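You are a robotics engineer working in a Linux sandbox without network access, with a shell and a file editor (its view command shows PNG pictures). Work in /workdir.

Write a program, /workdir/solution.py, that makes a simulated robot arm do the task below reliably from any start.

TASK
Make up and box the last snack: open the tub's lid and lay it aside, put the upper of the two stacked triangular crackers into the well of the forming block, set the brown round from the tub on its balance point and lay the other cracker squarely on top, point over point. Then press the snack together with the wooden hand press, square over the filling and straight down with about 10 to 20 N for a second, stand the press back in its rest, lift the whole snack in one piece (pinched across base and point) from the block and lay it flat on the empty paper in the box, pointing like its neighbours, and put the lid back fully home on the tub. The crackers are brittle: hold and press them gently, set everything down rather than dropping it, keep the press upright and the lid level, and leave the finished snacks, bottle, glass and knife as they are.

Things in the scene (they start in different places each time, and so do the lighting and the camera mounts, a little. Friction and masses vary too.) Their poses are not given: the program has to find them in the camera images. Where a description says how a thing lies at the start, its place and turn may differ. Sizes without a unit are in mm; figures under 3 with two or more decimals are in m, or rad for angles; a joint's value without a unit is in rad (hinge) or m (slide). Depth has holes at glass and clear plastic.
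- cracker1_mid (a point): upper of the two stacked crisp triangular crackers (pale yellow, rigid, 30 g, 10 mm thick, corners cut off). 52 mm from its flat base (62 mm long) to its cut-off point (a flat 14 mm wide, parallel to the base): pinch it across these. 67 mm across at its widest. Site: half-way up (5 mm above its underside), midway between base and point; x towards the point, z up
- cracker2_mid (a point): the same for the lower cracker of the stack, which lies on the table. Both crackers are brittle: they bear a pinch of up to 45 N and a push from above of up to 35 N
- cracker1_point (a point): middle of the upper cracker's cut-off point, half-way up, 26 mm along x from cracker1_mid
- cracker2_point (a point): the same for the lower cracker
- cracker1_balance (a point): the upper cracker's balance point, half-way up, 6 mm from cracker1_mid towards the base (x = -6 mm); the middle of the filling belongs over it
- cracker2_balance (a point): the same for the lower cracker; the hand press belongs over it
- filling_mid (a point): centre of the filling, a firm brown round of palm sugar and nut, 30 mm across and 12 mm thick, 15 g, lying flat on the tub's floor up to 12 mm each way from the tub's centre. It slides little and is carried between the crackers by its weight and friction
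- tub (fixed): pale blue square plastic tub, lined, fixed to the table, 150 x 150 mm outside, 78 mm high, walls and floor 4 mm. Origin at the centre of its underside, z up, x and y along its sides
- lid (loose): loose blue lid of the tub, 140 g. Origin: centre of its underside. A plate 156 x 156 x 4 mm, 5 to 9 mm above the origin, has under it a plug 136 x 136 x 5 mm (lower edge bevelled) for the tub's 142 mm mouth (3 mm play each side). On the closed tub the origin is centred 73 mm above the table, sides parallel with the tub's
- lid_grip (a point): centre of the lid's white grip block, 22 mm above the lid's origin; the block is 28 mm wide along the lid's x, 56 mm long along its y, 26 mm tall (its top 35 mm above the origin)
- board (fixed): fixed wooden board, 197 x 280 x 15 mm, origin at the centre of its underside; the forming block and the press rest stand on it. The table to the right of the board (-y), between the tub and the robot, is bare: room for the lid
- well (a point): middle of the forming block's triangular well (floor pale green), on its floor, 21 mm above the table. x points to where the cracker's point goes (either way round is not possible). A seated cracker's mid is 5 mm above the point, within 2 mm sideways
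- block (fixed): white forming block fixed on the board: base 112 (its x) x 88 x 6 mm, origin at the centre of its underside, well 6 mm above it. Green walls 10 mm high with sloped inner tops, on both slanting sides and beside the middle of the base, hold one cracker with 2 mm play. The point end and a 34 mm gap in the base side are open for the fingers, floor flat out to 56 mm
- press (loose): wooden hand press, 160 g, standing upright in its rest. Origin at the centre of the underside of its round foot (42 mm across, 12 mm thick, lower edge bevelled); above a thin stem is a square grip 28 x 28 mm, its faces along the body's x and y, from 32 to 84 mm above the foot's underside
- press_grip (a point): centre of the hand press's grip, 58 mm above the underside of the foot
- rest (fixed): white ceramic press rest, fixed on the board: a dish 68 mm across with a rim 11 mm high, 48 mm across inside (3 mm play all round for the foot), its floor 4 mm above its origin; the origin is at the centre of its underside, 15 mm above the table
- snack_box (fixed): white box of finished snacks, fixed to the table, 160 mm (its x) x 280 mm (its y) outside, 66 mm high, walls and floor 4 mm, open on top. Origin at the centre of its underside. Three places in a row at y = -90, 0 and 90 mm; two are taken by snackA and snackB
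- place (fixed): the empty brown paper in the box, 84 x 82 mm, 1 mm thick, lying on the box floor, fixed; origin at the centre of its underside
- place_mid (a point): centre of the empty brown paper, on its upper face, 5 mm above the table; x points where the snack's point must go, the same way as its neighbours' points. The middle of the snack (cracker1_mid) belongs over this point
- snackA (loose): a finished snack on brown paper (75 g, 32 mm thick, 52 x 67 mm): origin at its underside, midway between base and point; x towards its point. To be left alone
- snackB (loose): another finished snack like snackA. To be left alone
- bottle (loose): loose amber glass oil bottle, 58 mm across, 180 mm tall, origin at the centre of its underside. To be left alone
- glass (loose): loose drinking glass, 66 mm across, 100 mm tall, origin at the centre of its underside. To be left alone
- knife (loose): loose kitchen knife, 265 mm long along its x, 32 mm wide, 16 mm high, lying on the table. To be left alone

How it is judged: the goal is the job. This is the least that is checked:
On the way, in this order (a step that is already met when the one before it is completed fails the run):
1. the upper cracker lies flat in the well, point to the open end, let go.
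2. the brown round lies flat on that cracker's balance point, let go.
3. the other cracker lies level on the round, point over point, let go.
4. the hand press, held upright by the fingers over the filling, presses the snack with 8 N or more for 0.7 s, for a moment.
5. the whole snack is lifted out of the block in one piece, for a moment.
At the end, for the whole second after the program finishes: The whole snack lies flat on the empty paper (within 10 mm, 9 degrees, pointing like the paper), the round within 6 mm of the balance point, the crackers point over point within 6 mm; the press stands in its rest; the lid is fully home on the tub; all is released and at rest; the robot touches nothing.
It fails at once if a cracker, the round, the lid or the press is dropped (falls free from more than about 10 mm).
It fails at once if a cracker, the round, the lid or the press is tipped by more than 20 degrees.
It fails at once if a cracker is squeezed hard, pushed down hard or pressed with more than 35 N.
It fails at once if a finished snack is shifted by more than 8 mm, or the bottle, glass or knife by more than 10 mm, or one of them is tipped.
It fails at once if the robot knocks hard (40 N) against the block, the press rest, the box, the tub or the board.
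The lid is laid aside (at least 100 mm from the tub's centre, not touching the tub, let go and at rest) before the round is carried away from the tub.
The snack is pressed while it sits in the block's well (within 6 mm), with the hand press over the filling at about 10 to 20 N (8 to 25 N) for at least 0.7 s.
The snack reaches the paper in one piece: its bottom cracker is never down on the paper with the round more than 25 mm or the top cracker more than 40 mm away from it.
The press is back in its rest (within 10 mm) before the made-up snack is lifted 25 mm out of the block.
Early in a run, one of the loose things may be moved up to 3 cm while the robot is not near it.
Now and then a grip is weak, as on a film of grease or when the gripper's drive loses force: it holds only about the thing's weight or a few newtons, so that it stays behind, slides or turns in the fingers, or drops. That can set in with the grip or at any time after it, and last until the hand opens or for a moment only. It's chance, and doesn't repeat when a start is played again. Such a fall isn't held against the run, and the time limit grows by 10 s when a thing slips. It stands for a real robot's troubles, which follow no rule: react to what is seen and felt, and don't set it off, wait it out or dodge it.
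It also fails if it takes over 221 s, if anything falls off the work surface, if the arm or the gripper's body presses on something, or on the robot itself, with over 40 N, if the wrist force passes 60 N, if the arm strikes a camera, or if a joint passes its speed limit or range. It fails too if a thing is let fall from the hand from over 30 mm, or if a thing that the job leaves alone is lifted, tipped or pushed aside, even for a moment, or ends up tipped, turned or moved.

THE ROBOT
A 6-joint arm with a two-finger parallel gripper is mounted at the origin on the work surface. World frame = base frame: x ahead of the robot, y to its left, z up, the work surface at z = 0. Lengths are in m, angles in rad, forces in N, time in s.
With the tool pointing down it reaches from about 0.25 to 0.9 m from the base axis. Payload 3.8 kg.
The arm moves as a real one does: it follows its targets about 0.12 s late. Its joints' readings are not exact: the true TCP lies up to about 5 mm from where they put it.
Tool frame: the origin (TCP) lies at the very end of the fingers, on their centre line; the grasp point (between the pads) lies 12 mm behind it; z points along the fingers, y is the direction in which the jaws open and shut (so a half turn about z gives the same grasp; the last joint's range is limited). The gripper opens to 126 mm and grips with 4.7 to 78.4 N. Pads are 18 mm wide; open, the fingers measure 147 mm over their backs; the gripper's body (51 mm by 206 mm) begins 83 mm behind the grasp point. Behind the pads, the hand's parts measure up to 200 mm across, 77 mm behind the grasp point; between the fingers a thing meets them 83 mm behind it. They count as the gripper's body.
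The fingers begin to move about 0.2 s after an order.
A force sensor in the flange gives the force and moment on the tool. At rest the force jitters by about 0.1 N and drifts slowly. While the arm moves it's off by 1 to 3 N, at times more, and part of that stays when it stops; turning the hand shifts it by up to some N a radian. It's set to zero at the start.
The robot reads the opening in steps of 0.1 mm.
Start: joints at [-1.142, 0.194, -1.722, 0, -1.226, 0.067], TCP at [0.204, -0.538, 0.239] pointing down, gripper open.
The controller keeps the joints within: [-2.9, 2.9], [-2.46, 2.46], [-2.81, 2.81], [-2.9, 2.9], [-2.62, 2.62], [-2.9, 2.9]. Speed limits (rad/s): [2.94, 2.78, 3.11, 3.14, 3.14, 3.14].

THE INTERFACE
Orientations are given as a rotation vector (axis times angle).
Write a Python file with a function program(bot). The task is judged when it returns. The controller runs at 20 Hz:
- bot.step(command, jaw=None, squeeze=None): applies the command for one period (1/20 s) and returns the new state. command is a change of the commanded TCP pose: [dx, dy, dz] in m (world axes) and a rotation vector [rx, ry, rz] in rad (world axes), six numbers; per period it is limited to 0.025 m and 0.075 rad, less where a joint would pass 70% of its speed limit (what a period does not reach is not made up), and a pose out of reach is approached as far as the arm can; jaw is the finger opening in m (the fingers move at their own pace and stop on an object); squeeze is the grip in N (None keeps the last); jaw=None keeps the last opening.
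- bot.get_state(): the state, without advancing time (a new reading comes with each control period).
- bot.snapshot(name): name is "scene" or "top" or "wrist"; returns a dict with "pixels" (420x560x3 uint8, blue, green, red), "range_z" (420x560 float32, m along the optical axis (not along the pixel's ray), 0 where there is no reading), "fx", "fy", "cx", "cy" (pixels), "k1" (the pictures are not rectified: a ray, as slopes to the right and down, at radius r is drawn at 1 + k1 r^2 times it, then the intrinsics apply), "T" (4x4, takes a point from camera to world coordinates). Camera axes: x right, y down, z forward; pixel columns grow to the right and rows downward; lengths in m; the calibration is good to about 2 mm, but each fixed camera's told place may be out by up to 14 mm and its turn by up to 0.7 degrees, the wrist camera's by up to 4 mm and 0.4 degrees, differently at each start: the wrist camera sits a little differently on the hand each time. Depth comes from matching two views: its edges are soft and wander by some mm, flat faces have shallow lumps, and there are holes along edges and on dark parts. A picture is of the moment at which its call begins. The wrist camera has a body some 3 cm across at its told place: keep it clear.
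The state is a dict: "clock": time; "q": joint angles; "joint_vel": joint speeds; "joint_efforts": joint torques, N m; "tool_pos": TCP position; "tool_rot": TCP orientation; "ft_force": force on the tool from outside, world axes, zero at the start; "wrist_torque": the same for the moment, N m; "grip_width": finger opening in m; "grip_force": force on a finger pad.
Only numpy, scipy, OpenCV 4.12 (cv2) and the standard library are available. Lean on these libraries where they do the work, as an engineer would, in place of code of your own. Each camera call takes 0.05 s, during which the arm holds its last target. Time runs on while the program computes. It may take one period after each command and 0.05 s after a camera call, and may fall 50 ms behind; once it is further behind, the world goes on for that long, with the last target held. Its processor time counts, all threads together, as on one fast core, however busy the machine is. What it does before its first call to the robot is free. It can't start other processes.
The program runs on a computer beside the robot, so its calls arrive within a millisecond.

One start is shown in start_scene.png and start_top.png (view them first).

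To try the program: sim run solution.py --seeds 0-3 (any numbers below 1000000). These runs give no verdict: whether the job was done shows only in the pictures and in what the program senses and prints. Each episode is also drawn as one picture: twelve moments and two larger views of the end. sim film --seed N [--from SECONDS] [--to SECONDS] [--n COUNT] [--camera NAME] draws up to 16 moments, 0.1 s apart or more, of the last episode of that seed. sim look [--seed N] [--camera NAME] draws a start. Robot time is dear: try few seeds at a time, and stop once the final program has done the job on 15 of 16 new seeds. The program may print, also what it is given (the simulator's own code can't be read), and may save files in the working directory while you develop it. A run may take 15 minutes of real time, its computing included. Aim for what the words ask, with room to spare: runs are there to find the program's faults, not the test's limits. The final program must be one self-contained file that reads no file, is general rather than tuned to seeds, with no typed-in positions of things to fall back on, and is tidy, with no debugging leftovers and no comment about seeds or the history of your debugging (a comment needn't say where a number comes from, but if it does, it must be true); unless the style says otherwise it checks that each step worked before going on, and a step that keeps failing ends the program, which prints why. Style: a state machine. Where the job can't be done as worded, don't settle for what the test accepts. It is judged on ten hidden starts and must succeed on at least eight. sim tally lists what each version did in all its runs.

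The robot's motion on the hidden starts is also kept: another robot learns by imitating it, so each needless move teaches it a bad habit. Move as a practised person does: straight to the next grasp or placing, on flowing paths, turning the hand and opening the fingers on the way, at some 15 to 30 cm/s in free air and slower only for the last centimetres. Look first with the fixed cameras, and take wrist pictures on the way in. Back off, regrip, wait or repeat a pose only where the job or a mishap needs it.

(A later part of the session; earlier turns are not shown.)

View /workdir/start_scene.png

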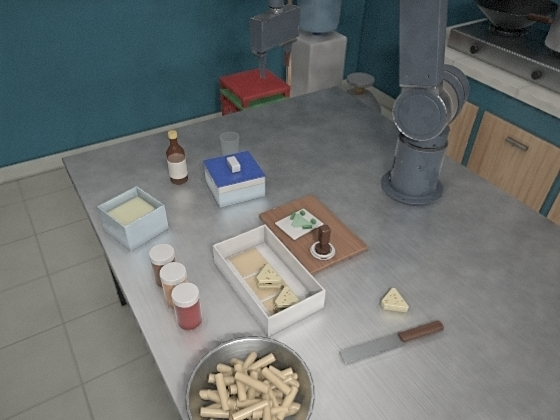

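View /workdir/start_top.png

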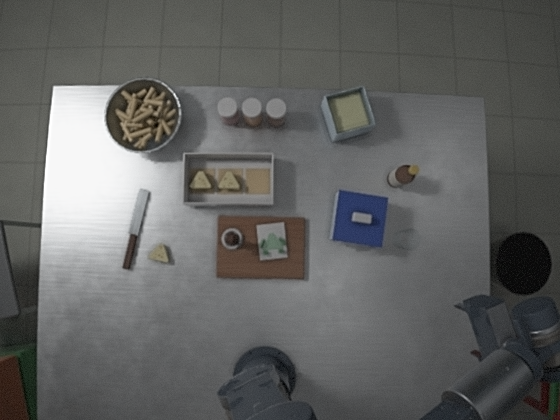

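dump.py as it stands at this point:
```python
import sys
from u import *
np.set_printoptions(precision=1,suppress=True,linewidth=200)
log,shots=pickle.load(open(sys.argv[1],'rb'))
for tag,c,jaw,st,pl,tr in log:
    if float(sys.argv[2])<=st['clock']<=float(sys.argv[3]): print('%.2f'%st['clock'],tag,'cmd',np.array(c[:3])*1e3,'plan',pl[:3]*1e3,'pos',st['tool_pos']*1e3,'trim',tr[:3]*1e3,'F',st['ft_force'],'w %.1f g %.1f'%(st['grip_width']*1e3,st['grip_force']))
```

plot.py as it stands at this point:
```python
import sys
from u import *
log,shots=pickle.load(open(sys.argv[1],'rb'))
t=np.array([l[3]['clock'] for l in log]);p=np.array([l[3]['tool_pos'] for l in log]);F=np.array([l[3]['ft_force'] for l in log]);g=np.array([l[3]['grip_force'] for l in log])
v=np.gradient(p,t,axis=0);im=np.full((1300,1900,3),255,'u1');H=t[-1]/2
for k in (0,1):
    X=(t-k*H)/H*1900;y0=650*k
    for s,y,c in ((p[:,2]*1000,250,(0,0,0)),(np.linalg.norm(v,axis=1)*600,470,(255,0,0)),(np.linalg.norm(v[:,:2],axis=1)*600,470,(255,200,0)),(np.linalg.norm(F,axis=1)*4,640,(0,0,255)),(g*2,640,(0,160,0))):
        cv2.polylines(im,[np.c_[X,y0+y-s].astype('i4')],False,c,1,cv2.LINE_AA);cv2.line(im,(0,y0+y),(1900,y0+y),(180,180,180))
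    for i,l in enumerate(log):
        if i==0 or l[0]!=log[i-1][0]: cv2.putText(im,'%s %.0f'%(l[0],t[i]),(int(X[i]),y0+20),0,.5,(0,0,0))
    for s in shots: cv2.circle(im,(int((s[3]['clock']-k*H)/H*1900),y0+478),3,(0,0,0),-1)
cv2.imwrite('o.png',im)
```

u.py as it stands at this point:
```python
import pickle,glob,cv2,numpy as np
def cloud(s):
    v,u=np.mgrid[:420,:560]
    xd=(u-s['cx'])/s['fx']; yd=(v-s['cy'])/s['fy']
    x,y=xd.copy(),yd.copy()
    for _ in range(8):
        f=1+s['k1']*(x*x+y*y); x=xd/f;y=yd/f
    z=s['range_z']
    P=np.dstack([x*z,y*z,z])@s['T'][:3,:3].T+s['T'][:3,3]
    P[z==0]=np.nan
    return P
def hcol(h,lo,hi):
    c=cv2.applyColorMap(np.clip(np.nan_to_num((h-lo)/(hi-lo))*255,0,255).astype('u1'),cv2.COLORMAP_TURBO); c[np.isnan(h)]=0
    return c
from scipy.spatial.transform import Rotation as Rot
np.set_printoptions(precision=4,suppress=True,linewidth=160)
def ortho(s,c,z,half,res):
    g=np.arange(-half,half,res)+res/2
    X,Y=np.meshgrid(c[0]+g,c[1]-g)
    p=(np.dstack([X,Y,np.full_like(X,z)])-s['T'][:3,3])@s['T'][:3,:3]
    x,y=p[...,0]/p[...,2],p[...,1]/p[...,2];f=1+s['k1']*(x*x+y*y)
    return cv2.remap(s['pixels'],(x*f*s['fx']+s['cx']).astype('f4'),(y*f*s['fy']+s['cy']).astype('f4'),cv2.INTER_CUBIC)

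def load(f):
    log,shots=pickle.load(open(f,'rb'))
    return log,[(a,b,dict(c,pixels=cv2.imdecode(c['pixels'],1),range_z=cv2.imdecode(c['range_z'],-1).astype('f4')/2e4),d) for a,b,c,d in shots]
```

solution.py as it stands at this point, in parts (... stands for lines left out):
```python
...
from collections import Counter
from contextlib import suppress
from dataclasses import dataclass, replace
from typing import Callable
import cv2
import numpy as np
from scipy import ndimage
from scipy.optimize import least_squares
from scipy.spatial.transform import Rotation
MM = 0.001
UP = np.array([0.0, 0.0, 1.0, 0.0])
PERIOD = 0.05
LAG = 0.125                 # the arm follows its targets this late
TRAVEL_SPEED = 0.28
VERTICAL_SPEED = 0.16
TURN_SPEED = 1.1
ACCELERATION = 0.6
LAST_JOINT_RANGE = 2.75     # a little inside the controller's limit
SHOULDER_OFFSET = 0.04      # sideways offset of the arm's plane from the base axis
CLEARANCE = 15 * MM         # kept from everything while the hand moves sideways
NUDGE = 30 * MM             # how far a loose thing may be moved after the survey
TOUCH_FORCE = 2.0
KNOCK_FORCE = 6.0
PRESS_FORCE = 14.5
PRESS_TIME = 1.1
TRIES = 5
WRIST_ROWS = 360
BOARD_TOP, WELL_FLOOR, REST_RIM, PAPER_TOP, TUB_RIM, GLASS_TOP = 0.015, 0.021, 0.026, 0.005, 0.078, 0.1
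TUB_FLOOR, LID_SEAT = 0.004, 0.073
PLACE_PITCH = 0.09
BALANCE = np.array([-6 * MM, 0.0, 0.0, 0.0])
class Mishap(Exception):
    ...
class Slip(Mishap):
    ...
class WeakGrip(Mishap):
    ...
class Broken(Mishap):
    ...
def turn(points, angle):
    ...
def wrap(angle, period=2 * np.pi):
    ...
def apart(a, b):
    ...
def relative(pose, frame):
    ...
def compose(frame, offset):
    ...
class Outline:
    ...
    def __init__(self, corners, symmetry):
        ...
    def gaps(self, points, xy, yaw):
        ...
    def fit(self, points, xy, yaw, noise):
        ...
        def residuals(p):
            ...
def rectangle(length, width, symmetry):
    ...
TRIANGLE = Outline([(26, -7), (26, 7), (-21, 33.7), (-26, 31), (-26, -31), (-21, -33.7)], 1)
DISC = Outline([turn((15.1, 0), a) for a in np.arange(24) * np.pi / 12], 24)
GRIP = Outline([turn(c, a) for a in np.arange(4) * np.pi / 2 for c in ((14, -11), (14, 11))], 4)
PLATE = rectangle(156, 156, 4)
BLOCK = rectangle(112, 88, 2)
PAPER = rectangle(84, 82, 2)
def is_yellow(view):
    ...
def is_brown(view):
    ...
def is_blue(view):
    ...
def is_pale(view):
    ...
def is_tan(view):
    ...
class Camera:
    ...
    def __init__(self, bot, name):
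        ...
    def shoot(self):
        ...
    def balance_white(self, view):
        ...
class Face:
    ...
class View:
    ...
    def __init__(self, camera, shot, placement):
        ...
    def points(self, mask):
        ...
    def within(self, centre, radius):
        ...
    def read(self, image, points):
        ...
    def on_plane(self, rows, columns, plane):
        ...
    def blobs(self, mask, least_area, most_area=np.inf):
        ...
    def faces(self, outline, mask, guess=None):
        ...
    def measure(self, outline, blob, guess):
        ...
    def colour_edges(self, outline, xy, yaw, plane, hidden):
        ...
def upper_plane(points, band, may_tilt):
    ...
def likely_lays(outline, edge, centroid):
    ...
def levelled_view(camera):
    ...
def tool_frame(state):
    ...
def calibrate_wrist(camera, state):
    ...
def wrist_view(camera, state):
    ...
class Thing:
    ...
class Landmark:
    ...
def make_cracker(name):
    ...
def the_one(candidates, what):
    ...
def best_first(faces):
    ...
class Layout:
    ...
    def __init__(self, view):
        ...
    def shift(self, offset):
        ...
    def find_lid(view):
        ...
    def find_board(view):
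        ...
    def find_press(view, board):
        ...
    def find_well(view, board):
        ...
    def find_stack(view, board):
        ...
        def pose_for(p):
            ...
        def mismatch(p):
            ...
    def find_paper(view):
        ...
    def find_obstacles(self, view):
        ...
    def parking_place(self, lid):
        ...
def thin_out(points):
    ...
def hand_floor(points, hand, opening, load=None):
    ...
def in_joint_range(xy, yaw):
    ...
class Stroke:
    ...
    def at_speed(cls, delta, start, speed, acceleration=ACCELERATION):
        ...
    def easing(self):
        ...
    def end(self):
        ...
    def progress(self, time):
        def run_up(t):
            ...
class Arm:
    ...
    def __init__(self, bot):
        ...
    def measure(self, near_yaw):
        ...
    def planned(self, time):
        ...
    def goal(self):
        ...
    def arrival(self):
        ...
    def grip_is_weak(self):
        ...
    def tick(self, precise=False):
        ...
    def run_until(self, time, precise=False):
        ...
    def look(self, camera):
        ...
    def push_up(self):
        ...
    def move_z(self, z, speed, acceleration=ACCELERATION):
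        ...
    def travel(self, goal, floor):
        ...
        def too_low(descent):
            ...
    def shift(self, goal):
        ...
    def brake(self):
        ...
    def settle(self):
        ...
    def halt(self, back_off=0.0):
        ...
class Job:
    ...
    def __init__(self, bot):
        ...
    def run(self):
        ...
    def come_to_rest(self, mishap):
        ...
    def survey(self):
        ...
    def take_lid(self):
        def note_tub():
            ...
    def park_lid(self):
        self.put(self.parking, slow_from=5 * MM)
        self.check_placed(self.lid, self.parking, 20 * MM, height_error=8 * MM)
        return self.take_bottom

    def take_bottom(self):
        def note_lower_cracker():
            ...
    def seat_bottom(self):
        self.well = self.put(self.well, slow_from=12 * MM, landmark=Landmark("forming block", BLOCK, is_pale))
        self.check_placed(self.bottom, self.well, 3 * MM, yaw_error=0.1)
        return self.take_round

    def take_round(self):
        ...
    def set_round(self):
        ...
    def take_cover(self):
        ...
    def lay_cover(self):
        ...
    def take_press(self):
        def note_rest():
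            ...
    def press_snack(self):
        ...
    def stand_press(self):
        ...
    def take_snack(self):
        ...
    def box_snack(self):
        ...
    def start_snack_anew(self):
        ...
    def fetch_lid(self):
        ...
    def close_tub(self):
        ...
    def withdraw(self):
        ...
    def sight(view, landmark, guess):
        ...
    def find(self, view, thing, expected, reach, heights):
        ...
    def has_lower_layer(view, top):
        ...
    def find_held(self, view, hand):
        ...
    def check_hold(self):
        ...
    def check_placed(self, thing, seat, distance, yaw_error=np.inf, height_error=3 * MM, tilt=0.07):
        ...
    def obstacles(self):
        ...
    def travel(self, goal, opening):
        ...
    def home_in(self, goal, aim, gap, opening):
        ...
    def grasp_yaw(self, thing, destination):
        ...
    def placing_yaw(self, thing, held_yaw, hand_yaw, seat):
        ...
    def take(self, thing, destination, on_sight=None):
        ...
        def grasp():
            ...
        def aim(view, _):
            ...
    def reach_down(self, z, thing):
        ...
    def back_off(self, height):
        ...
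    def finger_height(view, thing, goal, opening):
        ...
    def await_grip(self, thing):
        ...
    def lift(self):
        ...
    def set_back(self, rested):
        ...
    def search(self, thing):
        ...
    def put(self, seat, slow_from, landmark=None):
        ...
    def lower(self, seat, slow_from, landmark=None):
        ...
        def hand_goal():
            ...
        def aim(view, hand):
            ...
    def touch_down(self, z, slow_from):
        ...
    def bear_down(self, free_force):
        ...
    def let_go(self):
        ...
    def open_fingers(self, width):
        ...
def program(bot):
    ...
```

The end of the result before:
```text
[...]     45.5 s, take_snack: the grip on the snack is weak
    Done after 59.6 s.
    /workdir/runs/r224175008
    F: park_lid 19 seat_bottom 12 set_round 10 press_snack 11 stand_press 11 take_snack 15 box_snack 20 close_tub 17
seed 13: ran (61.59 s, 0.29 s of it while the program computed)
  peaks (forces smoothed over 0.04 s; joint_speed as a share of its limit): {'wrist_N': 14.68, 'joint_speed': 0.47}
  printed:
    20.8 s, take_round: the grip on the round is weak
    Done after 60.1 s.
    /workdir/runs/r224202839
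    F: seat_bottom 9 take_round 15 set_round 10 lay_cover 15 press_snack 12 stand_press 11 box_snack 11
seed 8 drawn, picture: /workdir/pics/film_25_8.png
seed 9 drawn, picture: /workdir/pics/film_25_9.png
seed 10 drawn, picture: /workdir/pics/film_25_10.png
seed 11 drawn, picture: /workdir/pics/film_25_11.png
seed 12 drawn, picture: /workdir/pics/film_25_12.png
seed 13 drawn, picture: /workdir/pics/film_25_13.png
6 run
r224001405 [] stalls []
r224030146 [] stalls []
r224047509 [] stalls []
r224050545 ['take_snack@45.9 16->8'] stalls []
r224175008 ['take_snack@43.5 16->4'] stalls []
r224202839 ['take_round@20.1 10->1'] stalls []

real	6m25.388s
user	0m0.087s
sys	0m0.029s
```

```bash
cd /workdir; for f in runs/*.txt; do echo $f; grep -E "check_placed" $f | awk '{printf "%s %s %s | ",$3,$4,$5}'; echo; grep touch_down $f | awk '{printf "%s ",$4}'; echo; done; sed -n '/== take_snack/,/== box_snack/p' runs/r224050545.txt; python3 dump.py runs/r224050545.pkl 45.7 48.3| cut -d' ' -f1,7- | cut -c1-150; sed -n '/== press_snack/,/== stand/p' runs/r224001405.txt; python3 plot.py runs/r224001405.pkl
```

View /workdir/o.png

```text
runs/r224001405.txt
(-0.3 0.7 0.5 | (-0.6 -0.3 0.1 | (0.6 -0.0 -0.2 | (-1.1 -0.5 0.2 | (0.5 0.1 -0.0 | (-0.5 -0.7 -0.1 | (0.2 0.7 0.0 | 
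0.4 0.1 -0.2 0.1 -0.7 0.0 -0.2 0.0 
runs/r224030146.txt
(-0.6 -0.1 0.5 | (-0.5 0.2 -0.1 | (1.1 0.6 -0.2 | (-0.0 -0.6 0.2 | (0.1 -3.2 0.0 | (-0.7 -0.1 0.0 | (-0.3 0.3 0.0 | 
0.6 -0.1 -0.3 0.2 -0.7 0.0 0.0 -0.0 
runs/r224047509.txt
(-0.5 0.6 0.6 | (-0.0 0.3 0.0 | (-1.2 0.2 -0.2 | (-0.4 -0.3 0.2 | (-1.1 0.3 0.1 | (-0.6 -0.6 -0.3 | (-0.5 0.5 0.0 | 
0.5 0.0 -0.2 -1.2 -0.6 0.1 -0.3 -0.3 
runs/r224050545.txt
(0.6 -0.3 0.5 | (-0.1 0.2 -0.0 | (0.9 0.7 -0.2 | (-0.6 -0.2 0.2 | (-0.7 0.6 -0.0 | (0.1 -0.1 -0.4 | (0.3 -0.6 0.0 | 
0.5 -0.0 -0.2 0.2 -0.8 -0.0 -1.3 -0.3 -0.1 
runs/r224175008.txt
(-0.8 0.5 0.4 | (0.0 0.4 0.2 | (-0.2 0.1 -0.2 | (-0.3 -0.7 0.2 | (2.7 -0.1 0.0 | (0.0 -0.5 -0.1 | (-0.2 0.8 -0.0 | 
0.3 0.2 -0.3 -1.2 -0.6 0.0 0.0 -0.1 -0.1 
runs/r224202839.txt
(0.5 -0.2 0.5 | (0.1 -0.1 0.0 | (-1.7 -0.0 -0.1 | (-1.1 -0.1 0.1 | (-0.4 1.0 0.0 | (-1.0 -0.5 -0.2 | (0.2 -0.6 0.0 | 
0.4 0.1 -0.1 -0.0 -0.7 0.0 -0.2 -0.0 
43.0 == take_snack
44.22   find snack (431.3 -61.7 52.5 366.1) d(0.4 -0.6 0.2 -0.4) tilt 0.004 fit 0.49
45.52   find snack (430.7 -61.5 52.2 366.5) d(-0.5 0.3 -0.3 0.3) tilt 0.004 fit 0.31
45.82   await_grip w 51.7 F 16.0 hold(-0.3 0.0 29.3 450.4) err (-0.2 -0.0 -0.1 -0.0)
46.32   find snack (430.7 -61.5 57.0 366.1) d(0.2 -0.1 -0.1 -0.4) tilt 0.004 fit 0.27
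47.87   touch_down dz -1.3 push 1.5 err (-0.2 -0.0 1.1 -0.0)
48.17   find snack (430.8 -61.2 52.2 366.6) d(-0.2 0.2 -0.0 0.2) tilt 0.004 fit 0.29
!!! 48.2 s, take_snack: the grip on the snack is weak
48.6 == take_snack
49.17   find snack (430.8 -61.2 52.2 366.4) d(0.0 0.0 0.0 -0.2) tilt 0.005 fit 0.33
49.47   await_grip w 51.7 F 16.0 hold(-0.4 0.0 30.3 449.9) err (-0.9 -0.5 -0.8 -0.1)
49.87   find snack (431.3 -60.5 72.3 367.2) d(0.8 0.5 1.1 0.7) tilt 0.002 fit 0.28
49.9 == box_snack
45.72 0.] plan [431.3 -61.7  23. ] pos [431.  -61.8  22.9] trim [0. 0. 0.] F [-0.6  1.3  0.6] w 51.7 g 16.0
45.77 0.] plan [431.3 -61.7  23. ] pos [431.  -61.8  22.9] trim [0. 0. 0.] F [-0.5  1.   0.6] w 51.7 g 16.0
45.82 plan [431.3 -61.7  23. ] pos [431.  -61.8  22.9] trim [0. 0. 0.] F [-0.9  1.2  0.6] w 51.7 g 16.0
45.87  0.3] plan [431.3 -61.7  23.2] pos [431.  -61.8  22.9] trim [0. 0. 0.] F [-0.7  0.8  0.4] w 51.7 g 16.0
45.92   1.5] plan [431.3 -61.7  24.8] pos [431.  -61.8  22.9] trim [0. 0. 0.] F [-0.7  1.   0. ] w 51.9 g 9.4
45.97   1.5] plan [431.3 -61.7  26.3] pos [431.  -61.8  22.9] trim [0. 0. 0.] F [-0.9  0.9  0. ] w 51.9 g 8.1
46.02   1.2] plan [431.3 -61.7  27.5] pos [431.  -61.8  22.9] trim [0. 0. 0.] F [-0.8  0.7 -0.8] w 51.9 g 8.0
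46.07   0.8] plan [431.3 -61.7  28.2] pos [431.3 -61.8  23.4] trim [0. 0. 0.] F [-0.7  0.8 -1. ] w 51.9 g 7.9
46.12   0.3] plan [431.3 -61.7  28.6] pos [431.  -61.8  24.4] trim [0. 0. 0.] F [-0.7  1.1 -1.5] w 51.9 g 7.9
46.17   0.1] plan [431.3 -61.7  28.6] pos [430.5 -61.7  25.7] trim [0. 0. 0.] F [-0.   0.7 -1. ] w 51.9 g 7.9
46.22 0.] plan [431.3 -61.7  28.6] pos [430.5 -61.7  26.7] trim [0. 0. 0.] F [-0.2  0.9 -1.5] w 51.9 g 7.9
46.27 0.] plan [431.3 -61.7  28.6] pos [430.6 -61.7  27.4] trim [0. 0. 0.] F [-0.3  0.8 -1.5] w 51.9 g 7.9
46.32 0.] plan [431.3 -61.7  28.6] pos [430.5 -61.7  27.8] trim [0. 0. 0.] F [-0.2  1.3 -1.2] w 51.9 g 7.9
46.42 plan [431.3 -61.7  28.6] pos [430.3 -61.7  28.1] trim [0. 0. 0.] F [-0.1  1.1 -1.4] w 51.9 g 7.9
46.47  -0.2] plan [431.3 -61.7  28.4] pos [430.2 -61.7  28.1] trim [ 0.3 -0.   0. ] F [-0.1  0.8 -1.3] w 51.9 g 7.9
46.52  -0.4] plan [431.3 -61.7  28. ] pos [430.1 -61.7  28.1] trim [ 0.5 -0.   0. ] F [-0.4  0.7 -1.5] w 51.9 g 7.9
46.57  -0.6] plan [431.3 -61.7  27.4] pos [430.1 -61.7  28.1] trim [ 0.6 -0.   0. ] F [-0.4  1.  -1.4] w 51.9 g 7.9
46.62  -0.6] plan [431.3 -61.7  26.9] pos [430.1 -61.7  28.1] trim [ 0.7 -0.   0. ] F [-0.6  0.8 -1.4] w 51.9 g 7.9
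46.67 -0.  -0.5] plan [431.3 -61.7  26.3] pos [430.1 -61.7  28.1] trim [ 0.7 -0.   0. ] F [-0.7  0.7 -1.1] w 51.9 g 7.9
46.72 -0.  -0.5] plan [431.3 -61.7  25.9] pos [430.1 -61.7  28.1] trim [ 0.8 -0.   0. ] F [-0.2  1.  -1.2] w 51.9 g 7.9
46.77 -0.  -0.4] plan [431.3 -61.7  25.5] pos [430.1 -61.7  28.1] trim [ 0.8 -0.   0. ] F [-0.4  1.  -1.1] w 51.9 g 7.9
46.82  0.  -0.4] plan [431.3 -61.7  25.1] pos [430.1 -61.7  28. ] trim [ 0.8 -0.   0. ] F [-0.2  1.  -1.1] w 51.9 g 7.9
46.87 -0.  -0.4] plan [431.3 -61.7  24.7] pos [430.  -61.7  27.7] trim [ 0.8 -0.   0. ] F [-0.6  1.  -0.9] w 51.9 g 7.9
46.92  0.  -0.4] plan [431.3 -61.7  24.3] pos [430.6 -61.7  27.2] trim [ 0.8 -0.   0. ] F [-0.6  1.5 -1.1] w 51.9 g 7.9
46.97  -0.3] plan [431.3 -61.7  23.9] pos [431.2 -61.8  26.5] trim [ 0.7 -0.   0. ] F [-0.6  1.6 -0.8] w 51.9 g 7.9
47.02  -0.3] plan [431.3 -61.7  23.6] pos [431.4 -61.8  25.8] trim [0.4 0.  0. ] F [-0.5  1.  -0.8] w 51.9 g 7.9
47.07  -0.2] plan [431.3 -61.7  23.4] pos [431.4 -61.8  25.1] trim [0.2 0.  0. ] F [-0.8  0.7 -0.6] w 51.9 g 7.9
47.12  -0.2] plan [431.3 -61.7  23.3] pos [431.6 -61.8  24.7] trim [0.1 0.  0. ] F [-0.6  1.3 -0.4] w 51.9 g 7.9
47.17  -0.2] plan [431.3 -61.7  23.1] pos [431.8 -61.8  24.4] trim [-0.  0.  0.] F [-0.4  0.6 -0.7] w 51.9 g 7.9
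47.22  -0.2] plan [431.3 -61.7  22.9] pos [432.  -61.8  24.3] trim [-0.2  0.   0. ] F [-0.2  0.6 -0.4] w 51.9 g 7.9
47.27  -0.2] plan [431.3 -61.7  22.7] pos [432.2 -61.8  24.2] trim [-0.3  0.   0. ] F [-0.8  1.1 -0.9] w 51.9 g 7.9
47.32  -0.2] plan [431.3 -61.7  22.6] pos [432.4 -61.8  24.1] trim [-0.4  0.1  0. ] F [-0.6  1.1 -0.7] w 51.9 g 7.9
47.37  -0.2] plan [431.3 -61.7  22.4] pos [432.6 -61.8  24.1] trim [-0.6  0.1  0. ] F [-0.2  0.7 -1. ] w 51.9 g 7.9
47.42  -0.2] plan [431.3 -61.7  22.2] pos [432.7 -61.8  24. ] trim [-0.7  0.1  0. ] F [-0.8  1.1 -0.9] w 51.9 g 7.9
47.47  -0.2] plan [431.3 -61.7  22. ] pos [432.9 -61.9  23.9] trim [-0.8  0.1  0. ] F [-0.7  1.1 -0.8] w 51.9 g 7.9
47.52  -0.2] plan [431.3 -61.7  21.9] pos [433.  -61.9  23.9] trim [-1.   0.1  0. ] F [-1.   1.4 -0.8] w 51.9 g 7.9
47.57  -0.2] plan [431.3 -61.7  21.7] pos [433.2 -61.9  23.8] trim [-1.1  0.1  0. ] F [-0.9  1.1 -0.9] w 51.9 g 7.9
47.62  -0.2] plan [431.3 -61.7  21.5] pos [433.1 -61.9  23.6] trim [-1.2  0.1  0. ] F [-0.4  1.4 -0.6] w 51.9 g 7.9
47.67 0.  -0.2] plan [431.3 -61.7  21.3] pos [432.6 -61.8  23.2] trim [-1.2  0.1  0. ] F [0.1 0.8 0.4] w 51.9 g 7.9
47.72  -0.2] plan [431.3 -61.7  21.2] pos [432.  -61.8  22.8] trim [-1.1  0.1  0. ] F [-0.1  0.8  0.8] w 51.9 g 7.9
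47.77  -0.2] plan [431.3 -61.7  21. ] pos [431.5 -61.8  22.4] trim [-0.9  0.1  0. ] F [0.  1.1 0.5] w 51.9 g 7.9
47.82  -0.2] plan [431.3 -61.7  20.8] pos [431.2 -61.8  22.1] trim [-0.6  0.1  0. ] F [0.1 1.  0.5] w 51.9 g 7.9
47.87  -0.2] plan [431.3 -61.7  20.6] pos [431.1 -61.8  21.8] trim [-0.3  0.   0. ] F [0.2 1.2 0.9] w 51.9 g 7.9
47.92   0. ] plan [431.3 -61.7  20.6] pos [430.9 -61.8  21.4] trim [-0.1  0.   0. ] F [0.3 1.3 1.2] w 51.9 g 7.9
47.97  0.] plan [431.3 -61.7  20.6] pos [430.7 -61.7  21.1] trim [-0.1  0.   0. ] F [0.  2.1 7.4] w 51.7 g 16.1
48.02  0.] plan [431.3 -61.7  20.6] pos [430.7 -61.8  21. ] trim [-0.1  0.   0. ] F [-3.4  2.3 20.9] w 51.7 g 16.0
48.07  0.] plan [431.3 -61.7  20.6] pos [430.7 -61.7  21. ] trim [-0.1  0.   0. ] F [-3.6  2.3 20.8] w 51.7 g 16.0
48.12  0.] plan [431.3 -61.7  20.6] pos [430.5 -61.7  20.8] trim [-0.1  0.   0. ] F [-1.4  1.3  0.7] w 56.7 g 0.0
48.17  0.] plan [431.3 -61.7  20.6] pos [430.3 -61.7  20.6] trim [-0.1  0.   0. ] F [-1.6  1.1 -0.3] w 63.7 g 0.0
48.27  0.] plan [431.3 -61.7  20.6] pos [430.4 -61.7  20.6] trim [-0.1  0.   0. ] F [-0.3  1.   0.2] w 67.5 g 0.0
34.7 == press_snack
35.54   find press (428.4 37.7 194.4 -8.1) d(-0.4 -0.1 0.0 -1.1) tilt 0.048 fit 0.26
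36.24   find press (427.0 53.5 146.1 -6.7) d(0.2 0.2 -0.0 1.4) tilt 0.039 fit 0.39
37.39   touch_down dz -0.7 push 7.7 err (0.3 0.4 1.0 0.0)
42.64   find press (425.5 52.3 148.1 -4.4) d(1.1 0.0 -0.0 2.4) tilt 0.034 fit 0.45
42.6 == stand_press
```

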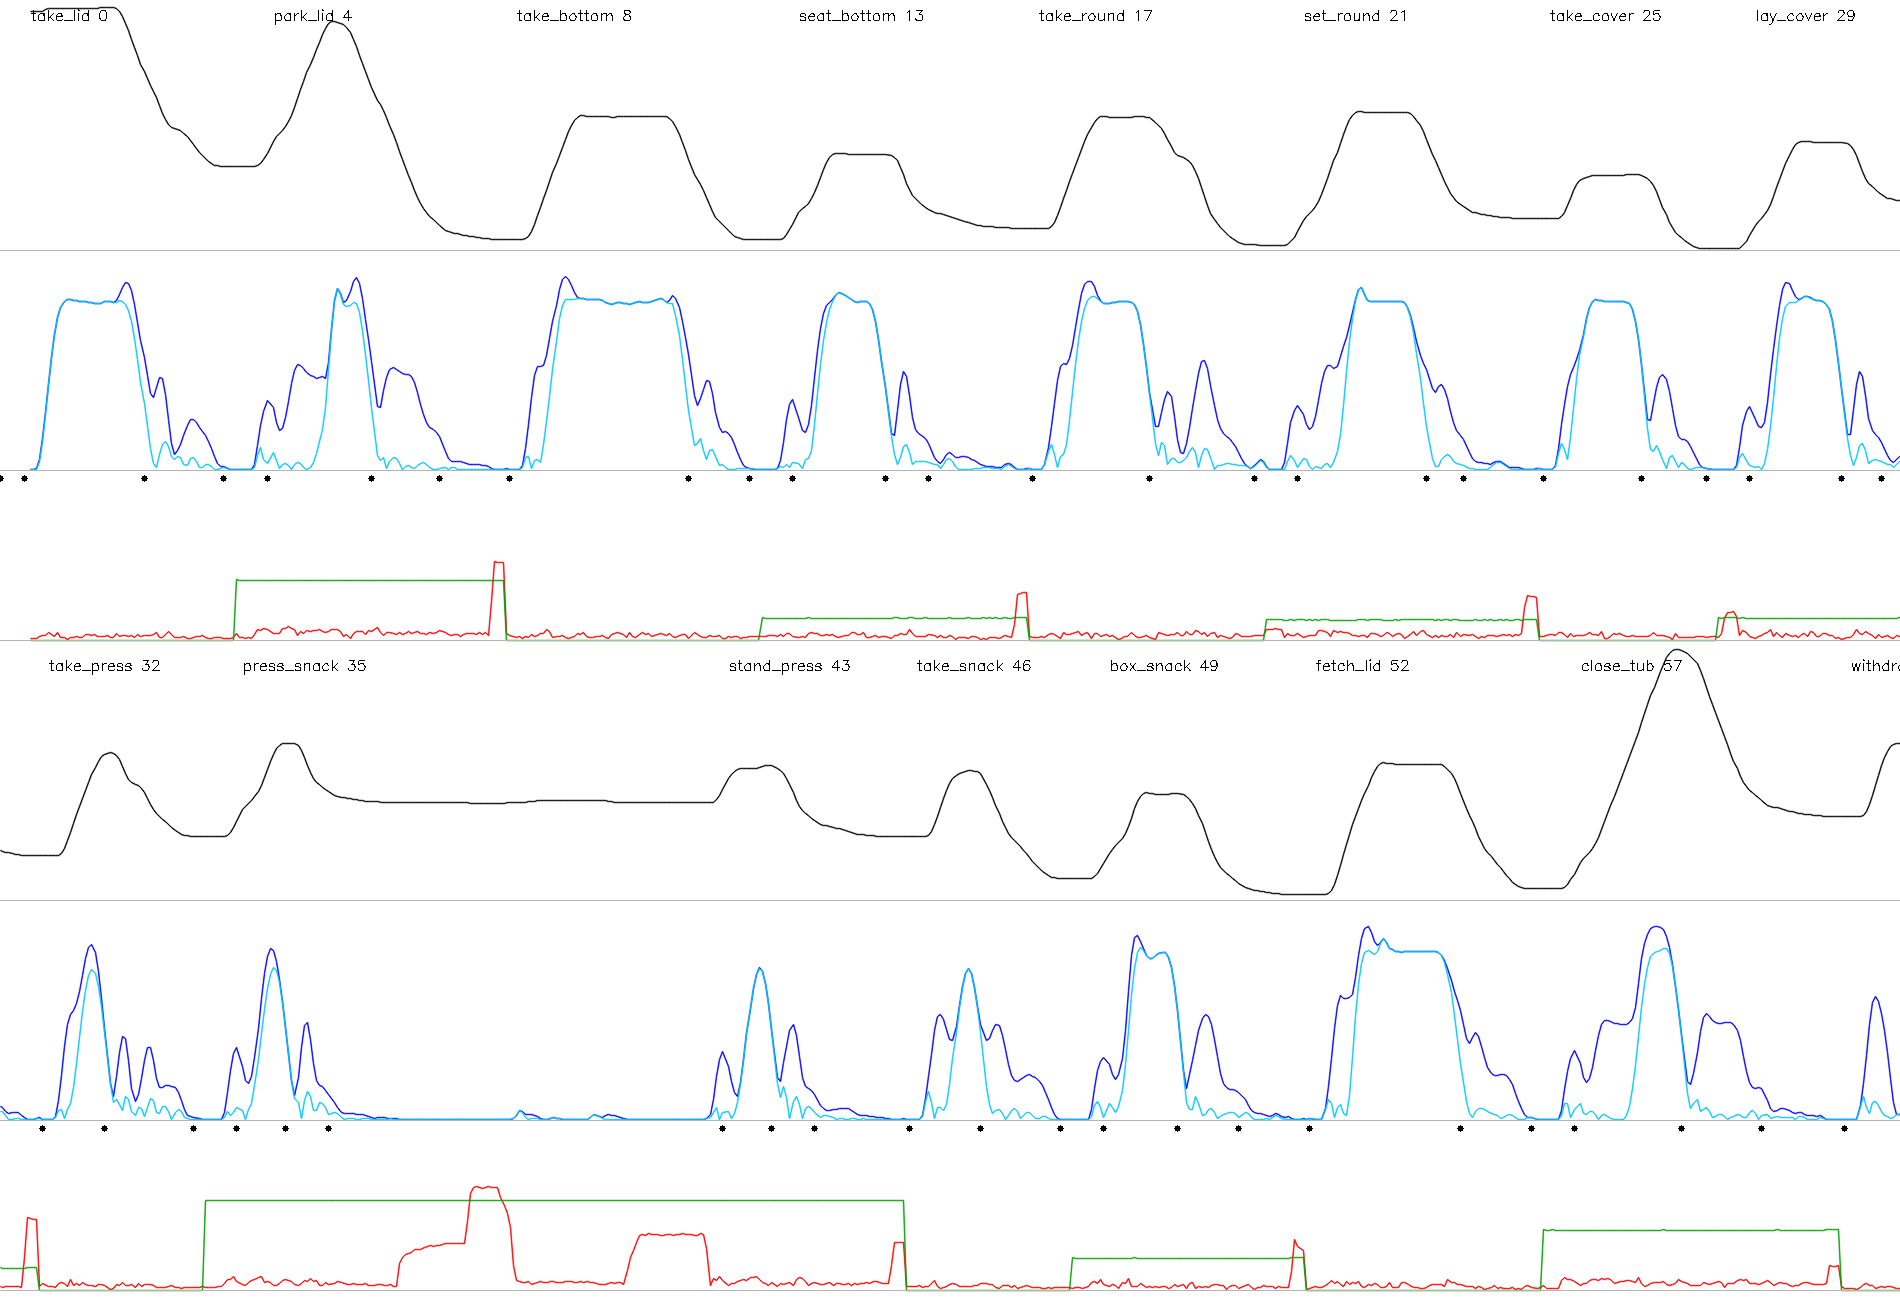

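```bash
cd /workdir; cat > pr.py <<'E'
import sys
from u import *
for f in sys.argv[1:]:
    log,shots=pickle.load(open(f,'rb'))
    L=[l for l in log if l[0]=='press_snack']; F=np.array([l[3]['ft_force'][2] for l in L]); 
    i=np.argmax((F-np.median(F[:30]))>3.5); f0=np.median(F[i-10:i-2])
    print(f[5:15],' '.join('%.0f/%.1f'%(F[k]-f0,(L[k][3]['tool_pos'][2]-L[k][4][2])*1e3) for k in range(i-2,len(L)-8)))
E
python3 pr.py runs/*.pkl;  python3 dump.py runs/r224001405.pkl 37.2 39.3| cut -d' ' -f1,7- | cut -c1-150
```

```text
r224001405 0/0.9 0/0.9 8/1.0 9/1.1 10/1.2 10/1.3 10/1.4 11/1.4 11/1.5 11/1.5 11/1.6 11/1.6 12/1.6 12/1.7 12/1.7 12/1.7 12/1.7 12/1.8 12/1.8 12/1.8 12/1.8 12/1.8 12/1.8 12/1.8 18/1.8 25/1.8 26/1.2 26/0.7 26/0.3 26/-0.2 26/-0.8 26/-1.2 26/-1.8 26/-2.2 26/-2.7 24/-3.2 22/-3.7 20/-4.2 17/-4.5 7/-4.5 3/-4.3 2/-4.1 -0/-3.8 -1/-3.3 -1/-2.7 -0/-2.1 -0/-1.6 -1/-1.1 -1/-0.8 -1/-0.6 -1/-0.4 -1/-0.3 -1/-0.1 -1/0.0 -1/0.2 -1/0.3 -1/0.5 -1/0.6 -1/0.8 -1/0.9 -1/1.1 -1/1.3 -1/1.4 -1/1.5 -1/1.7 -1/1.9 -0/2.0 -0/2.1 0/2.3 -0/2.1 -0/1.8 -0/1.5 -1/1.3 -1/1.1 -1/1.1 0/1.0 6/1.1 9/1.2 11/1.3 13/1.4 14/1.4 15/1.4 15/1.4 15/1.4 15/1.4 15/1.4 15/1.4 15/1.4 15/1.4 15/1.3 15/1.4 15/1.3 15/1.4 15/1.3 15/1.3 15/1.3 15/1.4 15/1.4 15/1.4 15/1.4
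r224030146 -0/0.6 -0/0.6 3/0.6 9/0.7 12/0.8 12/0.8 13/0.8 13/0.8 14/0.8 13/0.8 13/0.8 13/0.8 13/0.8 13/0.8 13/0.8 13/0.8 13/0.8 13/0.8 13/0.8 13/0.8 13/0.8 13/0.8 13/0.8 13/0.8 13/0.8 13/0.8
r224047509 2/0.7 4/0.8 6/0.9 8/1.0 10/1.2 13/1.2 15/1.2 16/1.2 16/1.2 16/1.2 16/1.2 16/1.2 16/1.2 16/1.2 16/1.2 16/1.2 16/1.2 16/1.2 16/1.2 16/1.2 15/1.2 16/1.2 16/1.2 16/1.2 16/1.2 16/1.2
r224050545 0/0.6 1/0.7 5/0.9 7/1.0 8/1.1 10/1.3 14/1.3 16/1.3 17/1.3 17/1.3 17/1.3 17/1.3 17/1.3 17/1.3 17/1.3 17/1.3 17/1.3 17/1.3 17/1.3 17/1.3 17/1.3 17/1.3 16/1.3 17/1.3 17/1.3 17/1.3 17/1.3 17/1.3
r224175008 0/1.3 1/1.2 6/1.1 11/1.2 11/1.3 11/1.3 11/1.4 12/1.4 12/1.4 12/1.4 12/1.4 12/1.5 12/1.5 12/1.5 12/1.5 12/1.5 12/1.5 12/1.5 12/1.5 12/1.5 12/1.6 13/1.6 12/1.6 12/1.6 12/1.5
r224202839 0/0.6 0/0.6 4/0.6 10/0.7 12/0.8 12/0.8 12/0.8 13/0.8 13/0.8 13/0.8 13/0.8 14/0.8 13/0.8 13/0.8 13/0.8 13/0.8 13/0.8 13/0.8 13/0.8 13/0.8 14/0.8 13/0.8 13/0.8 13/0.8 13/0.8 13/0.8
37.24  -0.2] plan [423.4  54.2  96.6] pos [423.6  54.6  97.4] trim [ 0.  -0.3  0. ] F [ 0.2  0.6 -1.3] w 27.8 g 44.9
37.29  -0.2] plan [423.4  54.2  96.4] pos [423.7  54.6  97.3] trim [-0.  -0.3  0. ] F [-0.1  0.6 -0.8] w 27.8 g 44.9
37.34 -0.2] plan [423.4  54.2  96.3] pos [423.7  54.6  97.2] trim [-0.1 -0.3  0. ] F [ 0.2  0.4 -0.8] w 27.8 g 44.9
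37.39  -0.2] plan [423.4  54.2  96.1] pos [423.8  54.6  97.1] trim [-0.1 -0.3  0. ] F [0.  0.7 6.7] w 27.8 g 44.9
37.44  -0.1] plan [423.4  54.2  96. ] pos [423.7  54.6  97.1] trim [-0.2 -0.3  0. ] F [-0.3  0.7  8. ] w 27.8 g 44.9
37.49  0.  -0.1] plan [423.4  54.2  95.8] pos [423.8  54.6  97.1] trim [-0.2 -0.3  0. ] F [-0.8  0.9  8.8] w 27.8 g 44.9
37.54  0.  -0.1] plan [423.4  54.2  95.8] pos [423.8  54.6  97.1] trim [-0.2 -0.3  0. ] F [-1.1  0.9  9. ] w 27.8 g 44.9
37.59  0.  -0.1] plan [423.4  54.2  95.7] pos [423.8  54.6  97. ] trim [-0.2 -0.3  0. ] F [-1.7  1.   9.1] w 27.8 g 44.9
37.64  0.  -0.1] plan [423.4  54.2  95.6] pos [423.8  54.6  97.1] trim [-0.2 -0.3  0. ] F [-2.1  0.9  9.8] w 27.8 g 44.9
37.69  0.  -0.1] plan [423.4  54.2  95.6] pos [423.8  54.6  97.1] trim [-0.2 -0.3  0. ] F [-2.1  0.9 10. ] w 27.8 g 44.9
37.74 0. -0.] plan [423.4  54.2  95.5] pos [423.8  54.6  97.1] trim [-0.2 -0.3  0. ] F [-2.3  0.9  9.8] w 27.8 g 44.9
37.79 0. -0.] plan [423.4  54.2  95.5] pos [423.8  54.6  97.1] trim [-0.2 -0.3  0. ] F [-2.3  1.3 10.3] w 27.8 g 44.9
37.84 0. -0.] plan [423.4  54.2  95.5] pos [423.8  54.6  97.1] trim [-0.2 -0.3  0. ] F [-2.9  0.9 10.4] w 27.8 g 44.9
37.89 0. -0.] plan [423.4  54.2  95.4] pos [423.8  54.7  97.1] trim [-0.2 -0.3  0. ] F [-2.5  1.1 10.7] w 27.8 g 44.9
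37.94 0. -0.] plan [423.4  54.2  95.4] pos [423.8  54.6  97.1] trim [-0.2 -0.3  0. ] F [-2.7  0.8 10.4] w 27.8 g 44.9
37.99 0. -0.] plan [423.4  54.2  95.4] pos [423.8  54.6  97.1] trim [-0.2 -0.3  0. ] F [-2.8  0.9 10.7] w 27.8 g 44.9
38.04 0. -0.] plan [423.4  54.2  95.3] pos [423.8  54.7  97.1] trim [-0.2 -0.3  0. ] F [-3.1  0.9 10.6] w 27.8 g 44.9
38.09 0. -0.] plan [423.4  54.2  95.3] pos [423.9  54.7  97.1] trim [-0.2 -0.3  0. ] F [-3.1  1.  11. ] w 27.8 g 44.9
38.14 0. -0.] plan [423.4  54.2  95.3] pos [423.9  54.6  97.1] trim [-0.2 -0.3  0. ] F [-3.2  1.  11.1] w 27.8 g 44.9
38.19 0. -0.] plan [423.4  54.2  95.3] pos [423.9  54.7  97.1] trim [-0.2 -0.3  0. ] F [-3.2  0.9 11. ] w 27.8 g 44.9
38.24 0. -0.] plan [423.4  54.2  95.3] pos [423.9  54.6  97.1] trim [-0.2 -0.3  0. ] F [-3.1  0.9 11.1] w 27.8 g 44.9
38.29 0. -0.] plan [423.4  54.2  95.3] pos [423.9  54.7  97.1] trim [-0.2 -0.3  0. ] F [-3.4  1.1 11. ] w 27.8 g 44.9
38.34 0. -0.] plan [423.4  54.2  95.3] pos [423.9  54.7  97.1] trim [-0.2 -0.3  0. ] F [-3.2  1.3 11.1] w 27.8 g 44.9
38.39 0. -0.] plan [423.4  54.2  95.3] pos [423.8  54.6  97. ] trim [-0.2 -0.3  0. ] F [-3.2  0.9 11. ] w 27.8 g 44.9
38.44 0. -0.] plan [423.4  54.2  95.2] pos [423.9  54.7  97.1] trim [-0.2 -0.3  0. ] F [-3.2  1.  11.2] w 27.8 g 44.9
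38.49 0. -0.] plan [423.4  54.2  95.2] pos [423.9  54.7  97. ] trim [-0.2 -0.3  0. ] F [-4.4  1.3 16.6] w 27.8 g 45.0
38.54 plan [423.4  54.2  95.2] pos [423.9  54.7  97. ] trim [-0.2 -0.3  0. ] F [-5.3  1.3 23.6] w 27.8 g 45.0
38.59  0.5] plan [423.4  54.2  95.7] pos [423.9  54.7  97. ] trim [-0.2 -0.3  0. ] F [-5.6  1.5 24.9] w 27.8 g 45.0
38.64  0.5] plan [423.4  54.2  96.2] pos [423.9  54.7  97. ] trim [-0.2 -0.3  0. ] F [-5.5  1.2 25.2] w 27.8 g 45.0
38.69  0.5] plan [423.4  54.2  96.7] pos [423.9  54.7  97. ] trim [-0.2 -0.3  0. ] F [-5.5  1.3 24.9] w 27.8 g 45.0
38.74  0.5] plan [423.4  54.2  97.2] pos [423.9  54.7  97. ] trim [-0.2 -0.3  0. ] F [-5.4  1.5 24.8] w 27.8 g 45.0
38.79  0.5] plan [423.4  54.2  97.7] pos [423.9  54.7  97. ] trim [-0.2 -0.3  0. ] F [-5.7  1.5 24.8] w 27.8 g 45.0
38.84  0.5] plan [423.4  54.2  98.2] pos [423.9  54.7  97. ] trim [-0.2 -0.3  0. ] F [-5.8  1.2 25.1] w 27.8 g 45.0
38.89  0.5] plan [423.4  54.2  98.7] pos [423.9  54.7  97. ] trim [-0.2 -0.3  0. ] F [-5.7  1.3 25. ] w 27.8 g 45.0
38.94  0.5] plan [423.4  54.2  99.2] pos [423.9  54.7  97. ] trim [-0.2 -0.3  0. ] F [-5.8  1.2 24.9] w 27.8 g 45.0
38.99  0.5] plan [423.4  54.2  99.7] pos [423.9  54.7  97. ] trim [-0.2 -0.3  0. ] F [-5.6  1.4 25. ] w 27.8 g 45.0
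39.04  0.5] plan [423.4  54.2 100.2] pos [423.8  54.6  97. ] trim [-0.2 -0.3  0. ] F [-3.6  1.1 22.7] w 27.8 g 44.9
39.09  0.5] plan [423.4  54.2 100.7] pos [423.8  54.6  97. ] trim [-0.2 -0.3  0. ] F [-2.3  1.3 20.9] w 27.8 g 44.9
39.14  0.5] plan [423.4  54.2 101.2] pos [423.7  54.6  97. ] trim [-0.2 -0.3  0. ] F [-0.6  1.5 19. ] w 27.8 g 44.9
39.19  0.3] plan [423.4  54.2 101.5] pos [423.7  54.6  97. ] trim [-0.2 -0.3  0. ] F [ 0.9  1.3 15.7] w 27.8 g 44.9
39.24 plan [423.4  54.2 101.5] pos [423.6  54.6  97.1] trim [-0.2 -0.3  0. ] F [2.2 1.2 5.6] w 27.8 g 44.9
39.29  0.  -0.1] plan [423.4  54.2 101.4] pos [423.4  54.5  97.1] trim [-0.2 -0.3  0. ] F [1.5 0.9 1.8] w 27.8 g 44.9
```

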